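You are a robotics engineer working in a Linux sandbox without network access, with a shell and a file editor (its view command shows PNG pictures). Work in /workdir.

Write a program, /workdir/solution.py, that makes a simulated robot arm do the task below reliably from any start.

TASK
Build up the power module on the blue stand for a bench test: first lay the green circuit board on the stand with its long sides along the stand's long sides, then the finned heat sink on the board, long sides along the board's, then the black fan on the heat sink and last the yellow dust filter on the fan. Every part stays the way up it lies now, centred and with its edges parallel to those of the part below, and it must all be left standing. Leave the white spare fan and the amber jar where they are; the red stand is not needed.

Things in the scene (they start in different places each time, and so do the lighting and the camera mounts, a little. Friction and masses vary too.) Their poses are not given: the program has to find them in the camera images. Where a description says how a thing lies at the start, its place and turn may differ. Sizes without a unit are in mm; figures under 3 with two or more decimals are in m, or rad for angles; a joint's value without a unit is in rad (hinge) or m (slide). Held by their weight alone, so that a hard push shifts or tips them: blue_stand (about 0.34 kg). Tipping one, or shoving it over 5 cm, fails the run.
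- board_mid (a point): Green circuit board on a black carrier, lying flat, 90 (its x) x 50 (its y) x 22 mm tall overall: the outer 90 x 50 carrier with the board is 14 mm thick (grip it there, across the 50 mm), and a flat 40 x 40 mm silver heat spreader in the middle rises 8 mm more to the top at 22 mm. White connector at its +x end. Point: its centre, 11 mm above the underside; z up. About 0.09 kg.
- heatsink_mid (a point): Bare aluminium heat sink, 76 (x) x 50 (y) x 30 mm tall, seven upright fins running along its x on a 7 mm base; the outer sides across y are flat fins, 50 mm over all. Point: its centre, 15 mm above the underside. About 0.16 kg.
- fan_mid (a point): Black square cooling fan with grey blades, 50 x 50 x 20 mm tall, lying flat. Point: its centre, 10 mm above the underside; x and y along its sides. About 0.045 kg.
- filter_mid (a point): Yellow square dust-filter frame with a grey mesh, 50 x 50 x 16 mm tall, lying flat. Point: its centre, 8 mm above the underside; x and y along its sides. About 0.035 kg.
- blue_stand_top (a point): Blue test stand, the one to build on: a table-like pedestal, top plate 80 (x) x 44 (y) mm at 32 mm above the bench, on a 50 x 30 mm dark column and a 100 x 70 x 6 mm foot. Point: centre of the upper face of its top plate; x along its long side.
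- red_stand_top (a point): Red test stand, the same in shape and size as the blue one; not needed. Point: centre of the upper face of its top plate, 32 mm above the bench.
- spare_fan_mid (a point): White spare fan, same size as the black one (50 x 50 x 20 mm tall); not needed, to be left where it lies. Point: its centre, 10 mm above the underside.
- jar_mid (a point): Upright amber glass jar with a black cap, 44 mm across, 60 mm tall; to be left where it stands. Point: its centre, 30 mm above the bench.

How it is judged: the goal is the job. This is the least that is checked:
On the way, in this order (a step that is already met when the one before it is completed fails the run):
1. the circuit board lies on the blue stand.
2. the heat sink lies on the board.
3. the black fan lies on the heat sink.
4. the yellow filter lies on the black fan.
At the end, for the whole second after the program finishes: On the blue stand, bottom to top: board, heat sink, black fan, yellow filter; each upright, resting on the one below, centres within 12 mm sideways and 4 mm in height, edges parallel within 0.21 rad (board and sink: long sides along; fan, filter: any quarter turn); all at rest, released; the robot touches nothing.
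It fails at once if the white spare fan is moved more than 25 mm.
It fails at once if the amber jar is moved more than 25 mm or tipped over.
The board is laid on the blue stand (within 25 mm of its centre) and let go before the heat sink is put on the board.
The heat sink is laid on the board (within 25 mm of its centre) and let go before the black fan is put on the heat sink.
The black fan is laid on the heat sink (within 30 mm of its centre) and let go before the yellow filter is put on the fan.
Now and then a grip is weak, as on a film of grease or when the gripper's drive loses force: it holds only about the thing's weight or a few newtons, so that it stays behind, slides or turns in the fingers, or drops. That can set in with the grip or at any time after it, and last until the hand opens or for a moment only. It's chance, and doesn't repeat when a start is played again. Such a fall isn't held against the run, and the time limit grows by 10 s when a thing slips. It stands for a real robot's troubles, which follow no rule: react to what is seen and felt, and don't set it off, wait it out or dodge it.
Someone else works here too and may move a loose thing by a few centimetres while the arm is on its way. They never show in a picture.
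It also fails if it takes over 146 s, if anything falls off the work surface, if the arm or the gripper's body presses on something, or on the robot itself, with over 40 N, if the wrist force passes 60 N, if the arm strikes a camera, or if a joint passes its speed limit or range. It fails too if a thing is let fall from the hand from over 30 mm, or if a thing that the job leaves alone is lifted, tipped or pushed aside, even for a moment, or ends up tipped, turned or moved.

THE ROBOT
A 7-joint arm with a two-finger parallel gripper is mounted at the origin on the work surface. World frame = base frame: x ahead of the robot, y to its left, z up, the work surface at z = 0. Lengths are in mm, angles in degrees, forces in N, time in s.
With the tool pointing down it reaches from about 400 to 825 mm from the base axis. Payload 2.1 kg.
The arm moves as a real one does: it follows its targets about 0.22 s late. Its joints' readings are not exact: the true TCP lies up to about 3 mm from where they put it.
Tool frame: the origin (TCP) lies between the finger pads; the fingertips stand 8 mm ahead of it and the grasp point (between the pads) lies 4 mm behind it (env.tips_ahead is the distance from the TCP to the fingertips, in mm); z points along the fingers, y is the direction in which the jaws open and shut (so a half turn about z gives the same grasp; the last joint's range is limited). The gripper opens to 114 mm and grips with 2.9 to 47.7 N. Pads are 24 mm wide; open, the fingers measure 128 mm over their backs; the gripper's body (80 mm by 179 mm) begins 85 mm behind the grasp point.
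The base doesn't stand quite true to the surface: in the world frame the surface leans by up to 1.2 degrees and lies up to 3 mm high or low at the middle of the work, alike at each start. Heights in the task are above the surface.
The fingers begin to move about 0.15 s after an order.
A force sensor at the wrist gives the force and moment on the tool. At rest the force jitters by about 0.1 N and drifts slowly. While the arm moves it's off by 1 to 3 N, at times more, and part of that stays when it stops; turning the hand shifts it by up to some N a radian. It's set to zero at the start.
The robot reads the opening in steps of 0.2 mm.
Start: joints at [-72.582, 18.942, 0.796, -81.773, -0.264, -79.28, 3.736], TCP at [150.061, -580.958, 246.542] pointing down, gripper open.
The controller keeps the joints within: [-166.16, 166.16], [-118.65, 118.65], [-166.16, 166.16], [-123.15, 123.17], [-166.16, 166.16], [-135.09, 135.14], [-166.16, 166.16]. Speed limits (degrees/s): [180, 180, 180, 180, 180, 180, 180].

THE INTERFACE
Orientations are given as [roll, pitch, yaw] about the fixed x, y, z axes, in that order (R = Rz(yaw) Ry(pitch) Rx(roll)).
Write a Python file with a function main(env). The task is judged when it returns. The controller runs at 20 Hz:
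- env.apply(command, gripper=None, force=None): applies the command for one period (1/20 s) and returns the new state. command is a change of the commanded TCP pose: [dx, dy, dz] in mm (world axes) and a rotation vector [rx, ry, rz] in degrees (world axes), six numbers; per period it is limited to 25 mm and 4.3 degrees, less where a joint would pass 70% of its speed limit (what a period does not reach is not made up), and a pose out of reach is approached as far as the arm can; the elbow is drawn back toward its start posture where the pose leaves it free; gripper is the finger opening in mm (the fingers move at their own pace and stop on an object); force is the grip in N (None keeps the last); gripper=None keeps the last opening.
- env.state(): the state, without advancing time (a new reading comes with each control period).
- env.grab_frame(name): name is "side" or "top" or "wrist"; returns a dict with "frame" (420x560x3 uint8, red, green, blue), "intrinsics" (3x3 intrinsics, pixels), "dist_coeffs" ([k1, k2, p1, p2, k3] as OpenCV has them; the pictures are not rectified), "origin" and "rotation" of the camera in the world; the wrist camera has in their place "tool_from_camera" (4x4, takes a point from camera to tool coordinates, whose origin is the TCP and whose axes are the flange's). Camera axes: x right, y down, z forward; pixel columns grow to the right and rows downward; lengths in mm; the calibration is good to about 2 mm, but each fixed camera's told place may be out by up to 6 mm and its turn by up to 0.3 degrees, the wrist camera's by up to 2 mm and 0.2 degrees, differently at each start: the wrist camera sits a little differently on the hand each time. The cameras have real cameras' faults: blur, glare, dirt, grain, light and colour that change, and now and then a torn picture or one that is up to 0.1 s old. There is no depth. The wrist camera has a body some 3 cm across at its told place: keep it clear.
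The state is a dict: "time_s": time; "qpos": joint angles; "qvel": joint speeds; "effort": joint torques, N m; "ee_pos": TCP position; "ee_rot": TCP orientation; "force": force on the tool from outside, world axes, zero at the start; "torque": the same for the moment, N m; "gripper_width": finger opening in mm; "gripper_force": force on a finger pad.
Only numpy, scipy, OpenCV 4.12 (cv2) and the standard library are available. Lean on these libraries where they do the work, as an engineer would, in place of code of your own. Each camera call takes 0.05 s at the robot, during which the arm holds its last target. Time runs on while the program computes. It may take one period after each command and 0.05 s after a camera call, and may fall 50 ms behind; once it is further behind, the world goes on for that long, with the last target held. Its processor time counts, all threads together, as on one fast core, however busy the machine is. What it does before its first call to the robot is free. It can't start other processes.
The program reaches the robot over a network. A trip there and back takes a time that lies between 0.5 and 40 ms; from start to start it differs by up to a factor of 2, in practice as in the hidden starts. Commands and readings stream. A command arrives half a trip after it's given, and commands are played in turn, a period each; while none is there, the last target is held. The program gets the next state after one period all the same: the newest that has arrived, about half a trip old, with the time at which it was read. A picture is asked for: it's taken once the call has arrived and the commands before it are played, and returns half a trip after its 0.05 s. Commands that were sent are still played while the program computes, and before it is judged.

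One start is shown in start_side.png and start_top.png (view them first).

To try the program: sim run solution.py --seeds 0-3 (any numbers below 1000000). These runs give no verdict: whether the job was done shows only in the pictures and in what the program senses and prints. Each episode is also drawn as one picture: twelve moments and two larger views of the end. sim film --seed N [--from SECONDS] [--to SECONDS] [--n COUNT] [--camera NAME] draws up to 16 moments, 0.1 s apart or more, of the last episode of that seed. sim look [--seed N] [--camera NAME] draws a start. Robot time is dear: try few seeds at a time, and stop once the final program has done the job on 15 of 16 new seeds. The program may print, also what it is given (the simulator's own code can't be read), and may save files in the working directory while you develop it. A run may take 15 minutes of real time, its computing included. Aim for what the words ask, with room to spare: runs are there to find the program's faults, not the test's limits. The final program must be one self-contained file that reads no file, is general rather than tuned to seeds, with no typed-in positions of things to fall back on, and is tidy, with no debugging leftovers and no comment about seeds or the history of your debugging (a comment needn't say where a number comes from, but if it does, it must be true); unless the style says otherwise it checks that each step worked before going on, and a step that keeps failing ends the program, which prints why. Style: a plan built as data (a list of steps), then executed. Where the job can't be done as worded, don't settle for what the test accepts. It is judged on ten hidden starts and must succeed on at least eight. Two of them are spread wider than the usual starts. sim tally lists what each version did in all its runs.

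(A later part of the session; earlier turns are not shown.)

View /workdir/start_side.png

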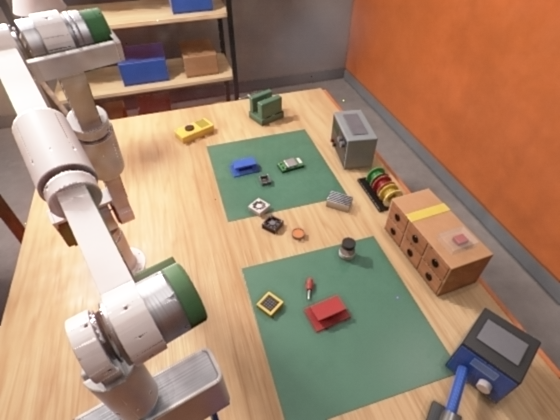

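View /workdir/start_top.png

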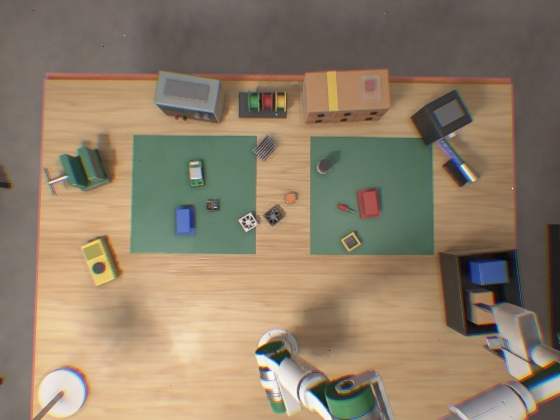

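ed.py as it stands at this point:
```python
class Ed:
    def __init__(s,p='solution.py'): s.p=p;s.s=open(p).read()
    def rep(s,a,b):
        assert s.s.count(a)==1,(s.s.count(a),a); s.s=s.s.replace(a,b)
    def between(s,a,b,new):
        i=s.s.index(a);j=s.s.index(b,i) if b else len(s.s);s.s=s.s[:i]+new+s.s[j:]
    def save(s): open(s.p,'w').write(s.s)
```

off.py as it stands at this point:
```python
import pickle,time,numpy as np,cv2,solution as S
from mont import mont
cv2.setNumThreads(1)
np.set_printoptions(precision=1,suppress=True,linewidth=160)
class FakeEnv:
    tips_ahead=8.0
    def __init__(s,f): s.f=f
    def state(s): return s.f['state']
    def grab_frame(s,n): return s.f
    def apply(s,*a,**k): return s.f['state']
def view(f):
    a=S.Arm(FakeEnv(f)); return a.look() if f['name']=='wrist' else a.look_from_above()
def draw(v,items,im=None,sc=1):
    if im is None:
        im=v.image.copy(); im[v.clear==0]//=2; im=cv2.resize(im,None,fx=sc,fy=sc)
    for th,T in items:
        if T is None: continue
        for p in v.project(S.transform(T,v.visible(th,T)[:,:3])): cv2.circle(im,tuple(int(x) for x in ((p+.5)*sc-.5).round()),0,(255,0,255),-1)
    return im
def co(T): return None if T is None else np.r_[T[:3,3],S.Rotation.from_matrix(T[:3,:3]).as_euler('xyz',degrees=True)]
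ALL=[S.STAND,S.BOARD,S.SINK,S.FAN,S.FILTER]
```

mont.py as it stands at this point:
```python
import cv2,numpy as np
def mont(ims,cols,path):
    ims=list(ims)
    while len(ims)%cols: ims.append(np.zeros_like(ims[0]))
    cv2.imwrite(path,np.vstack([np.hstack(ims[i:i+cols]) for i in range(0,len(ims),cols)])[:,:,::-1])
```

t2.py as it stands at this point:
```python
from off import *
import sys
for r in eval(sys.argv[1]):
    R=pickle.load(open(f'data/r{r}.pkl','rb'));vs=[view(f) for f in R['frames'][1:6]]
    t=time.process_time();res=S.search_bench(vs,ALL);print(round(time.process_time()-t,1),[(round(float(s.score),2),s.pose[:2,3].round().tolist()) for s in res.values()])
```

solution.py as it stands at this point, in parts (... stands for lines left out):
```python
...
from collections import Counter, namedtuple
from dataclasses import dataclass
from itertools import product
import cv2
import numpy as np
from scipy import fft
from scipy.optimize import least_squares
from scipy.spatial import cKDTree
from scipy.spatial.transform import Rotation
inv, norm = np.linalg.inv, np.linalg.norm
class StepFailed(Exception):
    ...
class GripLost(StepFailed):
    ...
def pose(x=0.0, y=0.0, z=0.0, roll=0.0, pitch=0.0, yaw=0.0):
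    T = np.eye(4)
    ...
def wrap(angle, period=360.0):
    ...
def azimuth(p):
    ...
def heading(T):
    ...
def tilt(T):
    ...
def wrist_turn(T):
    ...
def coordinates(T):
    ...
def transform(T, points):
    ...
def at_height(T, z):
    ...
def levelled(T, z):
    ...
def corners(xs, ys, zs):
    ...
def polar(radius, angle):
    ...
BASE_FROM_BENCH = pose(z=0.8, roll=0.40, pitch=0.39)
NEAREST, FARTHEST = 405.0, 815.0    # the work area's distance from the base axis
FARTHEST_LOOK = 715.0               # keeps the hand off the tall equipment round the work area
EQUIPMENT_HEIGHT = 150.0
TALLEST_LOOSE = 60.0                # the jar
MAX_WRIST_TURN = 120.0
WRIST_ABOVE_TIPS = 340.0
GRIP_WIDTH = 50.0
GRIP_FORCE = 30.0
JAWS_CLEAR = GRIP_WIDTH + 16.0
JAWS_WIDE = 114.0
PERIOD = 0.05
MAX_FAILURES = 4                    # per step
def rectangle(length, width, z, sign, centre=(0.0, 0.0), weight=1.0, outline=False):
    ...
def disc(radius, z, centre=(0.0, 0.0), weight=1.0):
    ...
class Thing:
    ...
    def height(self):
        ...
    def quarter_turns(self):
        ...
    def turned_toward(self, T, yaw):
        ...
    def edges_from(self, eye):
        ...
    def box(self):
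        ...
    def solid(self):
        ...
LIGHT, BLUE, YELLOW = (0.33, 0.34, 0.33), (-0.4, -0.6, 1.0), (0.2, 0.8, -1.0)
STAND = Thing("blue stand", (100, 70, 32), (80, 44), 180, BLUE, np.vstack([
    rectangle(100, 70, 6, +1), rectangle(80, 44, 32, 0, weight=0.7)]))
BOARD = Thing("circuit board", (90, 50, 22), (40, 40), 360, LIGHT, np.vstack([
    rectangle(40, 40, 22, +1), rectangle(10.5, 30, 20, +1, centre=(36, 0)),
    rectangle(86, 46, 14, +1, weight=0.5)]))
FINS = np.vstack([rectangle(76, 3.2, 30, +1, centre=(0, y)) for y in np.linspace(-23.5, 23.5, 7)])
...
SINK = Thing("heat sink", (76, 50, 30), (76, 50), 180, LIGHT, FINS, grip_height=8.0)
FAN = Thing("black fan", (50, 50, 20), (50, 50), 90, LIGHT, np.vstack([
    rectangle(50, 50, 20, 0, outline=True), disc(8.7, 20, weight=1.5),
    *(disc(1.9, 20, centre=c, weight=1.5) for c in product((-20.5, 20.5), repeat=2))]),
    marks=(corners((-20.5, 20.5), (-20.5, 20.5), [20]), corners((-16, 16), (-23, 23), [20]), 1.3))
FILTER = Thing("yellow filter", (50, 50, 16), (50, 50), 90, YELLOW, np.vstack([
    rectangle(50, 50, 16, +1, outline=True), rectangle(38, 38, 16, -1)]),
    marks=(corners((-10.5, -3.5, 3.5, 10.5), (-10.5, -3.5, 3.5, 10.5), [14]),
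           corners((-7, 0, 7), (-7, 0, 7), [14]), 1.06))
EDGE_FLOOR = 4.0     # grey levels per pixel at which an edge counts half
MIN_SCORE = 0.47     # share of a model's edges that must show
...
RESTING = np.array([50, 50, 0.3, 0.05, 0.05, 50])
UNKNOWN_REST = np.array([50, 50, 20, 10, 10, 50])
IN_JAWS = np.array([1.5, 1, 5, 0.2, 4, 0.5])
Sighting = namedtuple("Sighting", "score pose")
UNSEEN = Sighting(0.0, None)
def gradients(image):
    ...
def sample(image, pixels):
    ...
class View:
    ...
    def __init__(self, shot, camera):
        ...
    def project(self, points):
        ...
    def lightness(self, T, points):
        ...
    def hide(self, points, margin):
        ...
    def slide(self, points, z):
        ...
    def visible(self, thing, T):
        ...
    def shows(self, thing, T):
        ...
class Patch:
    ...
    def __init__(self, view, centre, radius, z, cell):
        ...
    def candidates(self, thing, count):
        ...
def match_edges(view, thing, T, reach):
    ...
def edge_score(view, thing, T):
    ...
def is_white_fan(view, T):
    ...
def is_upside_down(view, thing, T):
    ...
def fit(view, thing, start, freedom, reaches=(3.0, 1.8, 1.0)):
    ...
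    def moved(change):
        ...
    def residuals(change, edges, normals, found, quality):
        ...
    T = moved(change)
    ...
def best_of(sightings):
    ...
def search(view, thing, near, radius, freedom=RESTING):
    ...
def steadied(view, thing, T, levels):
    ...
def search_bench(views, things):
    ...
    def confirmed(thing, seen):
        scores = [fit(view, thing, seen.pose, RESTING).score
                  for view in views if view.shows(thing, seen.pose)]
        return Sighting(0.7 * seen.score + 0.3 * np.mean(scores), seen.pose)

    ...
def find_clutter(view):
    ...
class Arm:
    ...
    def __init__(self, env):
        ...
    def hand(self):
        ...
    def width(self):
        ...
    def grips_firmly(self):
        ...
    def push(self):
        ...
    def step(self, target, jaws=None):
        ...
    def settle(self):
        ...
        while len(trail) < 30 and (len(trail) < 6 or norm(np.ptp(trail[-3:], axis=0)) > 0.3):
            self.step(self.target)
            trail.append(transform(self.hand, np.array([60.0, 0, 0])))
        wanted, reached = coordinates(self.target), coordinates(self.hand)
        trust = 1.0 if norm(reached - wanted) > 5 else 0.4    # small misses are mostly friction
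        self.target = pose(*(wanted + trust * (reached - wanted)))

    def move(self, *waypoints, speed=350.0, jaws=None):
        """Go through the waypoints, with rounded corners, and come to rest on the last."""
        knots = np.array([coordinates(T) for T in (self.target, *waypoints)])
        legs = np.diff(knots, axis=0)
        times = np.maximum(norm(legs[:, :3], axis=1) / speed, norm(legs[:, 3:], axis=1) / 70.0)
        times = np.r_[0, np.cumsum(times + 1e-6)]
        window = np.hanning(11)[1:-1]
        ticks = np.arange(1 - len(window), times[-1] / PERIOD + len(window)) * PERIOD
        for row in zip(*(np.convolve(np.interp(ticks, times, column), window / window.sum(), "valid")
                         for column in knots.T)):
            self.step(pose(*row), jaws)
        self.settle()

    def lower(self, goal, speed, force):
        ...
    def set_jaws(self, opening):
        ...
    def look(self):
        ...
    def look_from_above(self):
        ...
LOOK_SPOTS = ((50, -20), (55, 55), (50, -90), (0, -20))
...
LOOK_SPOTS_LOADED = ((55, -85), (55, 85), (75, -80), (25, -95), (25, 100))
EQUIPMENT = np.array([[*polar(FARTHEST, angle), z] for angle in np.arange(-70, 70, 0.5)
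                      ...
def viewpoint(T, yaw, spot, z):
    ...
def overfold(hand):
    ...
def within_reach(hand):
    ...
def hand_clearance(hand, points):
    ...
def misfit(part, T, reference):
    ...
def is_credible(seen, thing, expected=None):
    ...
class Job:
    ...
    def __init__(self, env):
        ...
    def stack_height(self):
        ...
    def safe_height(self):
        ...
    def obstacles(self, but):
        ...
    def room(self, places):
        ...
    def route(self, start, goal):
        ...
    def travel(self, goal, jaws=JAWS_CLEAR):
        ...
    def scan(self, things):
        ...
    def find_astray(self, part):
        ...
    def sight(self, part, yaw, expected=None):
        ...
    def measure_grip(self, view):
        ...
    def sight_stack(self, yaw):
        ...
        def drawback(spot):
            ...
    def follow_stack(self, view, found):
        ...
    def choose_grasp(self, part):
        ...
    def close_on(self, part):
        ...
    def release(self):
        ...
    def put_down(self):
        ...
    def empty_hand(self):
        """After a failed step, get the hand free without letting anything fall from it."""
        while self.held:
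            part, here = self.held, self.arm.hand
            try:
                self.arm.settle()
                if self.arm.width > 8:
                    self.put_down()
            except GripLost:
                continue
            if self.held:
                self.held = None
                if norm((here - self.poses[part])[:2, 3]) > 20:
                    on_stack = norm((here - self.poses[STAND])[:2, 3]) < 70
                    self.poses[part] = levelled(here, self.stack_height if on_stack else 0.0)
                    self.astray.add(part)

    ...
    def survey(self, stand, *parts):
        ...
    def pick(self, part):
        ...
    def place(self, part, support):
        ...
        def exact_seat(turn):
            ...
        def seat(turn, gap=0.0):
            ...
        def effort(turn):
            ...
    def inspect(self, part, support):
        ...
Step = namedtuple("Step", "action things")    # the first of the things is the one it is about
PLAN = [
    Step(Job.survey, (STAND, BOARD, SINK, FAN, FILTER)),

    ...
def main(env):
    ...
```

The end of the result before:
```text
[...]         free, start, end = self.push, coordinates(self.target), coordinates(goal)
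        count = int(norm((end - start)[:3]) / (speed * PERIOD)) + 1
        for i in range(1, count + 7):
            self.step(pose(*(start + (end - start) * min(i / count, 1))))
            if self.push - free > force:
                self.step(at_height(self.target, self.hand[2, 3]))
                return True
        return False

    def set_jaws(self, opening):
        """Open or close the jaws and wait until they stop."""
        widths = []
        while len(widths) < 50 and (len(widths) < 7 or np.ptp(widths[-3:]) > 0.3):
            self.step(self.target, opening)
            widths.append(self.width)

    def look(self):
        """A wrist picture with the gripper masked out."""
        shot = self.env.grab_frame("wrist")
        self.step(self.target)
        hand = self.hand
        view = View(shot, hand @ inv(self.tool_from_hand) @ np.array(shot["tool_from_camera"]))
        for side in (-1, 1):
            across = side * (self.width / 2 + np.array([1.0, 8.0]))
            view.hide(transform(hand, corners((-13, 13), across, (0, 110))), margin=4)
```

```bash
cd /workdir; python3 - <<'E'
from ed import Ed
e=Ed()
e.rep('''        for row in zip(*(np.convolve(np.interp(ticks, times, column), window / window.sum(), "valid")
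                         for column in knots.T)):
''','''        columns = [np.convolve(np.interp(ticks, times, column), window / window.sum(), "valid")
                   for column in knots.T]
        for row in zip(*columns):
''')
e.rep('''                self.arm.settle()
                if self.arm.width > 8:''','''                self.arm.settle()
                self.arm.set_jaws(0.0)
                if self.arm.width > 8:''')
e.rep("def move(self, *waypoints, speed=350.0, jaws=None)","def move(self, *waypoints, speed, jaws=None)")
e.rep('''        return Sighting(0.7 * seen.score + 0.3 * np.mean(scores), seen.pose)''','''        return Sighting(0.7 * seen.score + 0.3 * np.mean(scores), seen.pose)''')
e.save()
E
python3 - <<'E'
from off import *
for r,z,p in ((400,4,0),(422,4,0),(436,4,0),(450,36,-12),(600,8,-24)):
    h=S.pose(*S.polar(r,30),z,pitch=p,yaw=30);print(r,z,p,round(S.overfold(h),1),co(S.within_reach(h)),round(S.overfold(S.within_reach(h)),1))
E
sim run solution.py --seeds 100-103
```

```text
400 4 0 28.5 [346.4 200.    4.    0.    4.8  30. ] 0.5
422 4 0 6.5 [365.5 211.    4.    0.    1.1  30. ] 0.0
436 4 0 0.0 [377.6 218.    4.    0.    0.   30. ] 0.0
450 36 -12 39.8 [389.7 225.   36.    0.   -5.3  30. ] 0.0
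600 8 -24 0.0 [519.6 300.    8.    0.  -24.   30. ] 0.0
seed 100: ran (87.84 s, 5.01 s of it while the program computed)
  peaks (forces smoothed over 0.04 s; joint_speed as a share of its limit): {'wrist_N': 6.02, 'joint_speed': 0.24}
  printed:
    The circuit board lies on the blue stand, 0.8 mm off centre and turned by 0.0 degrees.
    The heat sink lies on the circuit board, 2.2 mm off centre and turned by 0.1 degrees.
    The black fan lies on the heat sink, 1.0 mm off centre and turned by 0.2 degrees.
    The yellow filter lies on the black fan, 1.3 mm off centre and turned by 0.2 degrees.
    The power module is built.
seed 101: ran (90.56 s, 5.08 s of it while the program computed)
  peaks (forces smoothed over 0.04 s; joint_speed as a share of its limit): {'wrist_N': 7.55, 'joint_speed': 0.55}
  printed:
    The circuit board lies on the blue stand, 0.9 mm off centre and turned by 0.1 degrees.
    The heat sink lies on the circuit board, 1.0 mm off centre and turned by 0.1 degrees.
    The black fan lies on the heat sink, 1.0 mm off centre and turned by 0.2 degrees.
    The yellow filter lies on the black fan, 1.5 mm off centre and turned by 0.0 degrees.
    The power module is built.
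seed 102: ran (93.5 s, 5.03 s of it while the program computed)
  peaks (forces smoothed over 0.04 s; joint_speed as a share of its limit): {'wrist_N': 6.37, 'joint_speed': 0.4}; upsets: ['board was moved 26 mm at 17.5 s']
  printed:
    The grip on the circuit board feels weak; gripping again.
    The circuit board lies on the blue stand, 1.1 mm off centre and turned by 0.0 degrees.
    The heat sink lies on the circuit board, 1.2 mm off centre and turned by 0.2 degrees.
    The black fan lies on the heat sink, 0.4 mm off centre and turned by 0.1 degrees.
    The yellow filter lies on the black fan, 0.9 mm off centre and turned by 0.2 degrees.
    The power module is built.
seed 103: ran (90.23 s, 5.22 s of it while the program computed)
  peaks (forces smoothed over 0.04 s; joint_speed as a share of its limit): {'wrist_N': 7.11, 'joint_speed': 0.46}; upsets: ['board was moved 18 mm at 18.0 s']
  printed:
    The circuit board lies on the blue stand, 1.1 mm off centre and turned by 0.1 degrees.
    The heat sink lies on the circuit board, 0.6 mm off centre and turned by 0.0 degrees.
    The black fan lies on the heat sink, 0.4 mm off centre and turned by 0.0 degrees.
    The yellow filter lies on the black fan, 0.5 mm off centre and turned by 0.1 degrees.
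    The power module is built.
seed 100 drawn, picture: /workdir/pics/film_21_100.png
seed 101 drawn, picture: /workdir/pics/film_21_101.png
seed 102 drawn, picture: /workdir/pics/film_21_102.png
seed 103 drawn, picture: /workdir/pics/film_21_103.png
4 run
```

```bash
cd /workdir; sim run solution.py --seeds 104-107; cat > ends.py <<'E'
import sys,glob,cv2,numpy as np
from mont import mont
ims=[]
for s in eval(sys.argv[1]):
    f=sorted(glob.glob(f'pics/film_*_{s}.png'),key=lambda p:int(p.split('_')[1]))[-1]
    im=cv2.imread(f)[:,:,::-1];a=im[675:,:];top0=None
    t=np.hstack([cv2.resize(a[:,:600],(400,300)),cv2.resize(a[100:340,700:1100],(500,300))]).copy();cv2.putText(t,str(s),(5,290),0,1,(255,255,0),2);ims.append(t)
mont(ims,2,'m.png')
E
python3 ends.py 'range(100,108)'
```

View /workdir/m.png

```text
seed 104: ran (89.43 s, 4.88 s of it while the program computed)
  peaks (forces smoothed over 0.04 s; joint_speed as a share of its limit): {'wrist_N': 9.75, 'joint_speed': 0.46}
  printed:
    The circuit board lies on the blue stand, 1.1 mm off centre and turned by 0.1 degrees.
    The heat sink lies on the circuit board, 1.2 mm off centre and turned by 0.1 degrees.
    The grip on the black fan feels weak; gripping again.
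    The black fan lies on the heat sink, 0.5 mm off centre and turned by 0.3 degrees.
    The yellow filter lies on the black fan, 1.1 mm off centre and turned by 0.2 degrees.
    The power module is built.
seed 105: ran (91.22 s, 5.0 s of it while the program computed)
  peaks (forces smoothed over 0.04 s; joint_speed as a share of its limit): {'wrist_N': 8.18, 'joint_speed': 0.37}; upsets: ['board was moved 29 mm at 16.2 s']
  printed:
    The circuit board lies on the blue stand, 0.9 mm off centre and turned by 0.1 degrees.
    The heat sink lies on the circuit board, 1.5 mm off centre and turned by 0.2 degrees.
    The black fan lies on the heat sink, 1.0 mm off centre and turned by 0.2 degrees.
    The yellow filter lies on the black fan, 1.3 mm off centre and turned by 0.0 degrees.
    The power module is built.
seed 106: ran (94.91 s, 5.03 s of it while the program computed)
  peaks (forces smoothed over 0.04 s; joint_speed as a share of its limit): {'wrist_N': 6.18, 'joint_speed': 0.46}
  printed:
    The circuit board lies on the blue stand, 0.6 mm off centre and turned by 0.1 degrees.
    The heat sink lies on the circuit board, 1.4 mm off centre and turned by 0.3 degrees.
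    The grip on the black fan feels weak; gripping again.
    The black fan lies on the heat sink, 0.6 mm off centre and turned by 0.1 degrees.
    The yellow filter lies on the black fan, 0.9 mm off centre and turned by 0.0 degrees.
    The power module is built.
seed 107: ran (91.64 s, 5.17 s of it while the program computed)
  peaks (forces smoothed over 0.04 s; joint_speed as a share of its limit): {'wrist_N': 6.96, 'joint_speed': 0.51}
  printed:
    The circuit board lies on the blue stand, 0.7 mm off centre and turned by 0.1 degrees.
    The heat sink lies on the circuit board, 1.0 mm off centre and turned by 0.3 degrees.
    The black fan lies on the heat sink, 1.3 mm off centre and turned by 0.1 degrees.
    The yellow filter lies on the black fan, 1.0 mm off centre and turned by 0.3 degrees.
    The power module is built.
seed 104 drawn, picture: /workdir/pics/film_25_104.png
seed 105 drawn, picture: /workdir/pics/film_25_105.png
seed 106 drawn, picture: /workdir/pics/film_25_106.png
seed 107 drawn, picture: /workdir/pics/film_25_107.png
4 run
```

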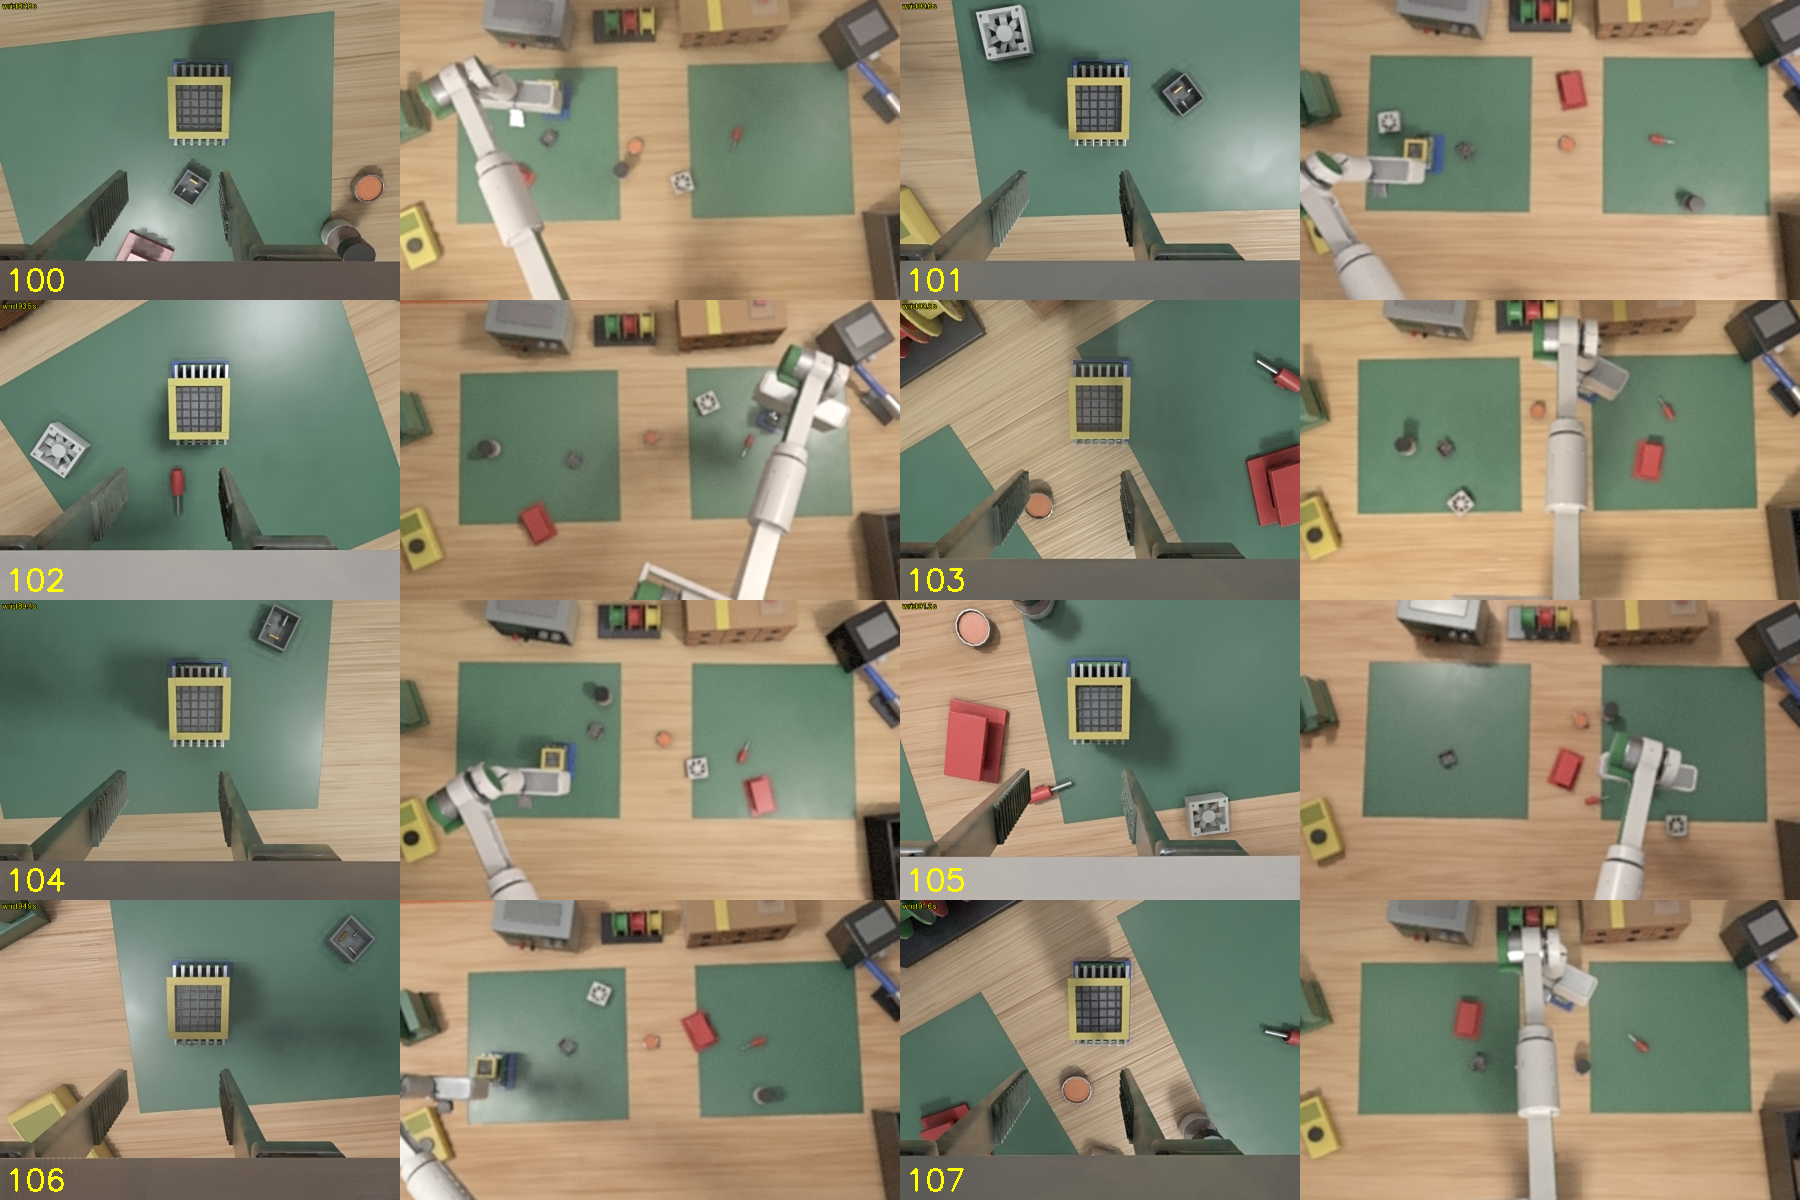

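```bash
cd /workdir; sim run solution.py --seeds 108-111; sim run solution.py --seeds 112-115; python3 ends.py 'range(108,116)'
```

View /workdir/m.png

```text
seed 108: ran (90.61 s, 5.08 s of it while the program computed)
  peaks (forces smoothed over 0.04 s; joint_speed as a share of its limit): {'wrist_N': 6.56, 'joint_speed': 0.28}; upsets: ['board was moved 27 mm at 17.5 s']
  printed:
    The circuit board lies on the blue stand, 0.5 mm off centre and turned by 0.0 degrees.
    The heat sink lies on the circuit board, 0.5 mm off centre and turned by 0.1 degrees.
    The black fan lies on the heat sink, 0.4 mm off centre and turned by 0.1 degrees.
    The yellow filter lies on the black fan, 0.5 mm off centre and turned by 0.1 degrees.
    The power module is built.
seed 109: ran (90.72 s, 5.39 s of it while the program computed)
  peaks (forces smoothed over 0.04 s; joint_speed as a share of its limit): {'wrist_N': 9.8, 'joint_speed': 0.54}
  printed:
    The circuit board lies on the blue stand, 0.8 mm off centre and turned by 0.1 degrees.
    The heat sink lies on the circuit board, 3.3 mm off centre and turned by 0.1 degrees.
    The black fan lies on the heat sink, 0.5 mm off centre and turned by 0.2 degrees.
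    The yellow filter lies on the black fan, 0.4 mm off centre and turned by 0.1 degrees.
    The power module is built.
seed 110: ran (93.77 s, 4.67 s of it while the program computed)
  peaks (forces smoothed over 0.04 s; joint_speed as a share of its limit): {'wrist_N': 11.97, 'joint_speed': 0.33}
  printed:
    The circuit board lies on the blue stand, 0.2 mm off centre and turned by 0.1 degrees.
    The grip on the heat sink feels weak; gripping again.
    The heat sink lies on the circuit board, 0.8 mm off centre and turned by 0.1 degrees.
    The black fan lies on the heat sink, 0.5 mm off centre and turned by 0.1 degrees.
    The yellow filter lies on the black fan, 0.1 mm off centre and turned by 0.1 degrees.
    The power module is built.
seed 111: ran (90.52 s, 5.29 s of it while the program computed)
  peaks (forces smoothed over 0.04 s; joint_speed as a share of its limit): {'wrist_N': 7.49, 'joint_speed': 0.47}
  printed:
    The circuit board lies on the blue stand, 1.2 mm off centre and turned by 0.2 degrees.
    The heat sink lies on the circuit board, 0.7 mm off centre and turned by 0.1 degrees.
    The black fan lies on the heat sink, 0.7 mm off centre and turned by 0.2 degrees.
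    The yellow filter lies on the black fan, 1.3 mm off centre and turned by 0.0 degrees.
    The power module is built.
seed 108 drawn, picture: /workdir/pics/film_29_108.png
seed 109 drawn, picture: /workdir/pics/film_29_109.png
seed 110 drawn, picture: /workdir/pics/film_29_110.png
seed 111 drawn, picture: /workdir/pics/film_29_111.png
4 run
seed 112: ran (94.93 s, 5.59 s of it while the program computed)
  peaks (forces smoothed over 0.04 s; joint_speed as a share of its limit): {'wrist_N': 6.63, 'joint_speed': 0.59}
  printed:
    The circuit board lies on the blue stand, 0.8 mm off centre and turned by 0.1 degrees.
    The heat sink lies on the circuit board, 1.1 mm off centre and turned by 0.3 degrees.
    The black fan lies on the heat sink, 0.9 mm off centre and turned by 0.2 degrees.
    The yellow filter lies on the black fan, 0.5 mm off centre and turned by 0.0 degrees.
    The power module is built.
seed 113: ran (96.32 s, 4.72 s of it while the program computed)
  peaks (forces smoothed over 0.04 s; joint_speed as a share of its limit): {'wrist_N': 9.96, 'joint_speed': 0.3}
  printed:
    The circuit board lies on the blue stand, 0.3 mm off centre and turned by 0.1 degrees.
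    The heat sink lies on the circuit board, 0.1 mm off centre and turned by 0.1 degrees.
    The black fan lies on the heat sink, 1.0 mm off centre and turned by 0.1 degrees.
    The grip on the yellow filter feels weak; gripping again.
    The yellow filter lies on the black fan, 0.2 mm off centre and turned by 0.3 degrees.
    The power module is built.
seed 114: ran (91.48 s, 5.18 s of it while the program computed)
  peaks (forces smoothed over 0.04 s; joint_speed as a share of its limit): {'wrist_N': 12.45, 'joint_speed': 0.63}
  printed:
    The circuit board lies on the blue stand, 0.8 mm off centre and turned by 0.2 degrees.
    The heat sink lies on the circuit board, 0.4 mm off centre and turned by 0.1 degrees.
    The black fan lies on the heat sink, 0.4 mm off centre and turned by 0.5 degrees.
    The yellow filter lies on the black fan, 0.4 mm off centre and turned by 0.2 degrees.
    The power module is built.
seed 115: ran (92.11 s, 5.2 s of it while the program computed)
  peaks (forces smoothed over 0.04 s; joint_speed as a share of its limit): {'wrist_N': 7.09, 'joint_speed': 0.37}
  printed:
    The circuit board lies on the blue stand, 0.5 mm off centre and turned by 0.1 degrees.
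    The heat sink lies on the circuit board, 1.2 mm off centre and turned by 0.1 degrees.
    The black fan lies on the heat sink, 0.6 mm off centre and turned by 0.1 degrees.
    The yellow filter lies on the black fan, 0.6 mm off centre and turned by 0.1 degrees.
    The power module is built.
seed 112 drawn, picture: /workdir/pics/film_33_112.png
seed 113 drawn, picture: /workdir/pics/film_33_113.png
seed 114 drawn, picture: /workdir/pics/film_33_114.png
seed 115 drawn, picture: /workdir/pics/film_33_115.png
4 run
```

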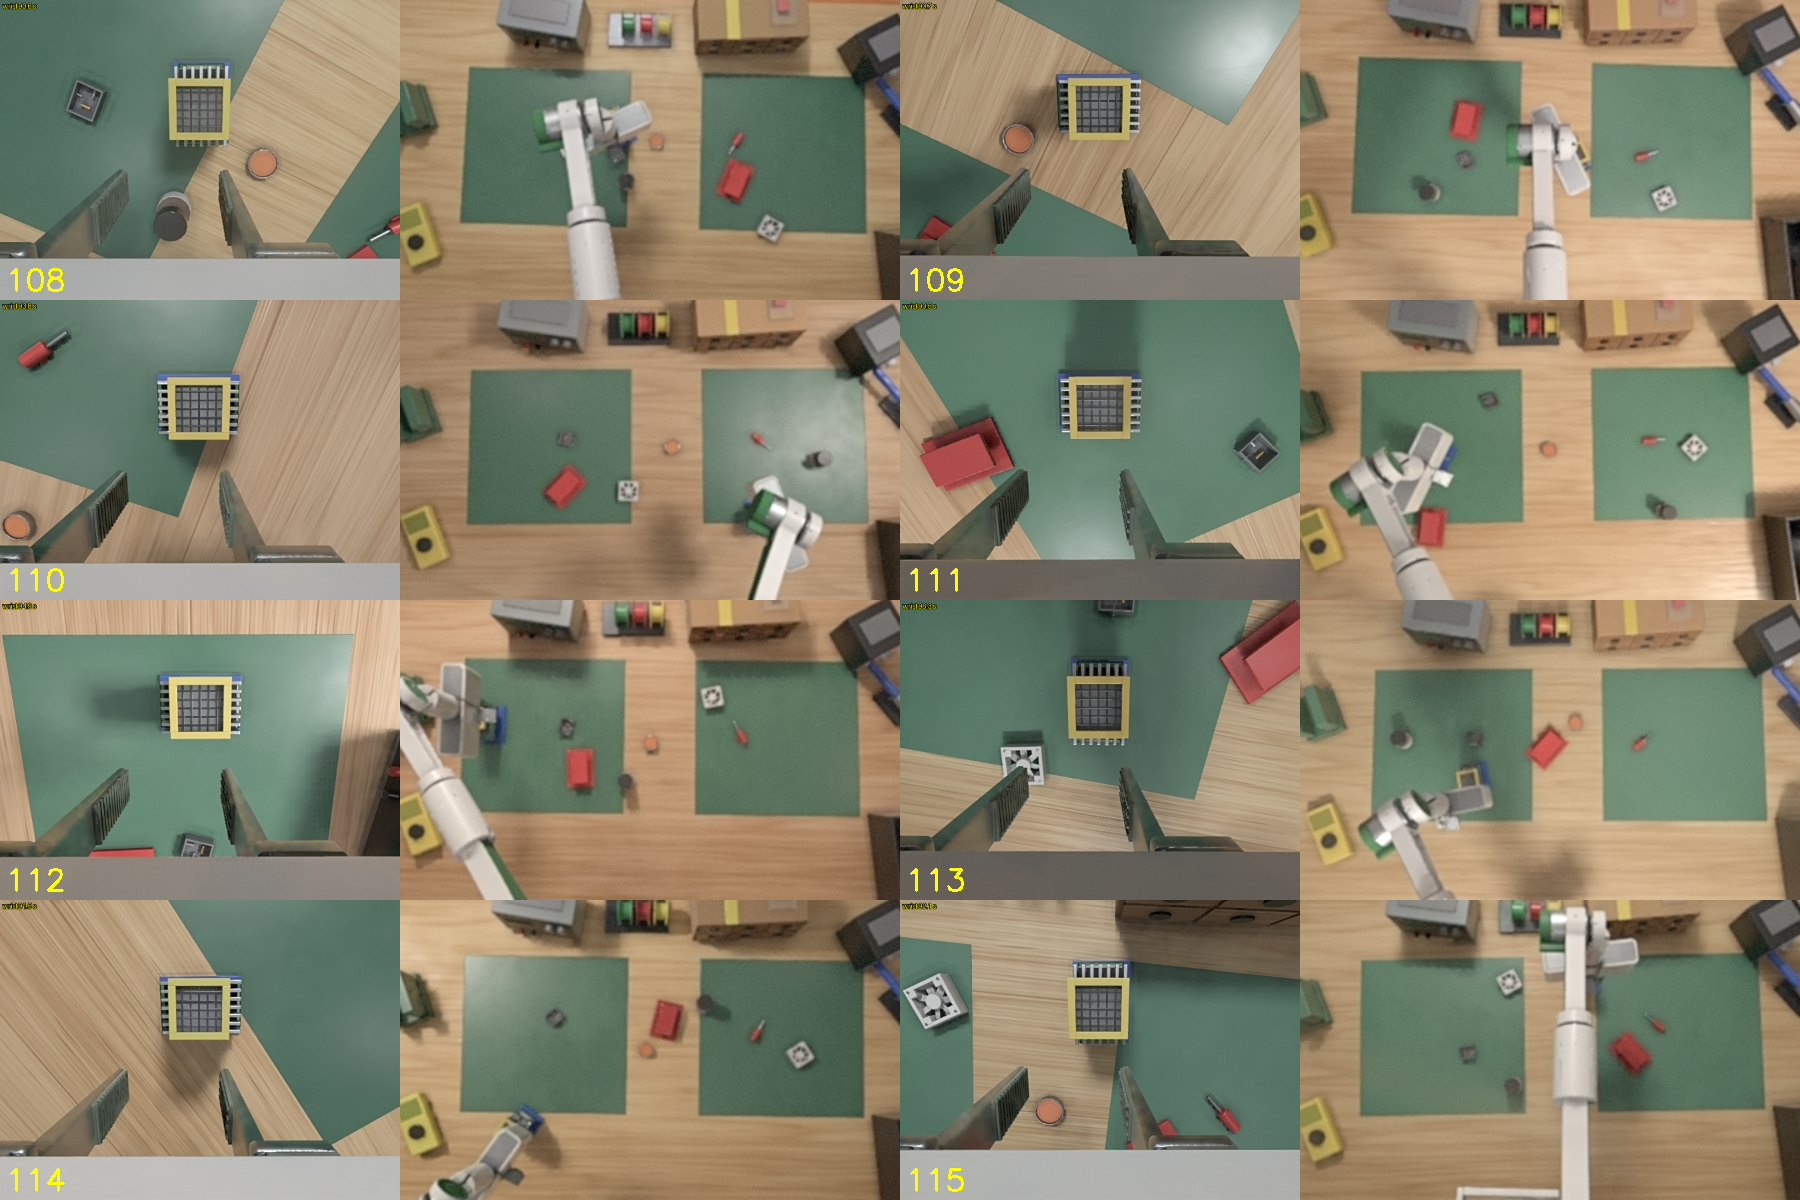

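```bash
cd /workdir; cat > t9.py <<'E'
from off import *
def replay(r,frames,part,stack,stand,lost):
    R=pickle.load(open(f'data/r{r}.pkl','rb'));st=dict(R['frames'][frames[0]]['state'],gripper_width=0.5)
    job=S.Job(FakeEnv(dict(state=st)));job.clutter=np.zeros((0,2));z=0
    for t in stack: job.poses[t]=S.pose(*stand[:2],z,yaw=stand[2]);z+=t.height
    job.stack=list(stack);job.poses[part]=S.pose(600,-600);job.held=part;job.grip=S.pose(z=-4)
    job.empty_hand();assert part in job.astray and job.held is None
    job.poses[part]=S.pose(*lost);it=iter(frames);job.arm.look=lambda:view(R['frames'][next(it)])
    try: job.pick(part)
    except S.StepFailed as e: print(r,part.name,'->',e)
    except StopIteration: print(r,part.name,'-> found and went on to grip at',co(job.poses[part]))
A=ALL
replay(11,[37,38],S.FILTER,A[:4],(470,-10,7),(465,-50))
replay(8,[37,38,39],S.FILTER,A[:4],(467,65,30),(480,300))
replay(11,[17,18,19],S.SINK,A[:2],(470,-10,7),(410,150))
R=pickle.load(open('data/r10.pkl','rb'))
print('overturned fan flagged:',[bool(S.is_upside_down(view(R['frames'][k]),S.FAN,T)) for k,n,T in R['fits'] if n=='black fan' and k in(39,40,42)])
E
python3 t9.py; sim tally; grep -n -i -E "seed|debug|open\(|pickle" solution.py; mkdir -p dev && mv collect*.py dev*.py hooks.py inject*.py t[0-9].py v[01].py tr.py show.py off.py mont.py ends.py ed.py probe.py looks.txt m*.png data dev/; rm -rf __pycache__; ls
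```

```text
11 yellow filter -> the yellow filter has landed upside down
8 yellow filter -> found and went on to grip at [461.7 272.5  -0.    0.   -0.   31.1]
11 heat sink -> found and went on to grip at [404.8 122.1  -0.1   0.   -0.   18.6]
overturned fan flagged: [True, True, True, True]
version 1, probe.py: 1 runs, on seeds 0; peak wrist force 0 N, highest fall 0 mm, largest shift of a thing to be left alone 0 mm
version 2, collect.py: 1 runs, on seeds 0; peak wrist force 1 N, highest fall 0 mm, largest shift of a thing to be left alone 0 mm
version 3, collect2.py: 1 runs, on seeds 0; peak wrist force 9 N, highest fall 0 mm, largest shift of a thing to be left alone 0 mm
version 4, dev.py: 5 runs, on seeds 1-2,5,9,11; peak wrist force 11 N, highest fall 0 mm, largest shift of a thing to be left alone 0 mm
version 5, dev.py: 3 runs, on seeds 3,12,18; peak wrist force 12 N, highest fall 0 mm, largest shift of a thing to be left alone 0 mm
version 6, devA.py: 1 runs, on seeds 4; peak wrist force 17 N, highest fall 80 mm, largest shift of a thing to be left alone 6 mm
version 7, devB.py: 1 runs, on seeds 7; peak wrist force 11 N, highest fall 11 mm, largest shift of a thing to be left alone 0 mm
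version 8, devC.py: 1 runs, on seeds 8; peak wrist force 18 N, highest fall 34 mm, largest shift of a thing to be left alone 0 mm
version 9, devA.py: 1 runs, on seeds 10; peak wrist force 12 N, highest fall 45 mm, largest shift of a thing to be left alone 0 mm
version 10, devA.py: 1 runs, on seeds 13; peak wrist force 8 N, highest fall 0 mm, largest shift of a thing to be left alone 0 mm
version 11, devB.py: 1 runs, on seeds 20; peak wrist force 8 N, highest fall 0 mm, largest shift of a thing to be left alone 0 mm
version 12, solution.py as it stands: 16 runs, on seeds 100-115; peak wrist force 12 N, highest fall 0 mm, largest shift of a thing to be left alone 0 mm
dev
pics
solution.py
start_side.png
start_top.png
```

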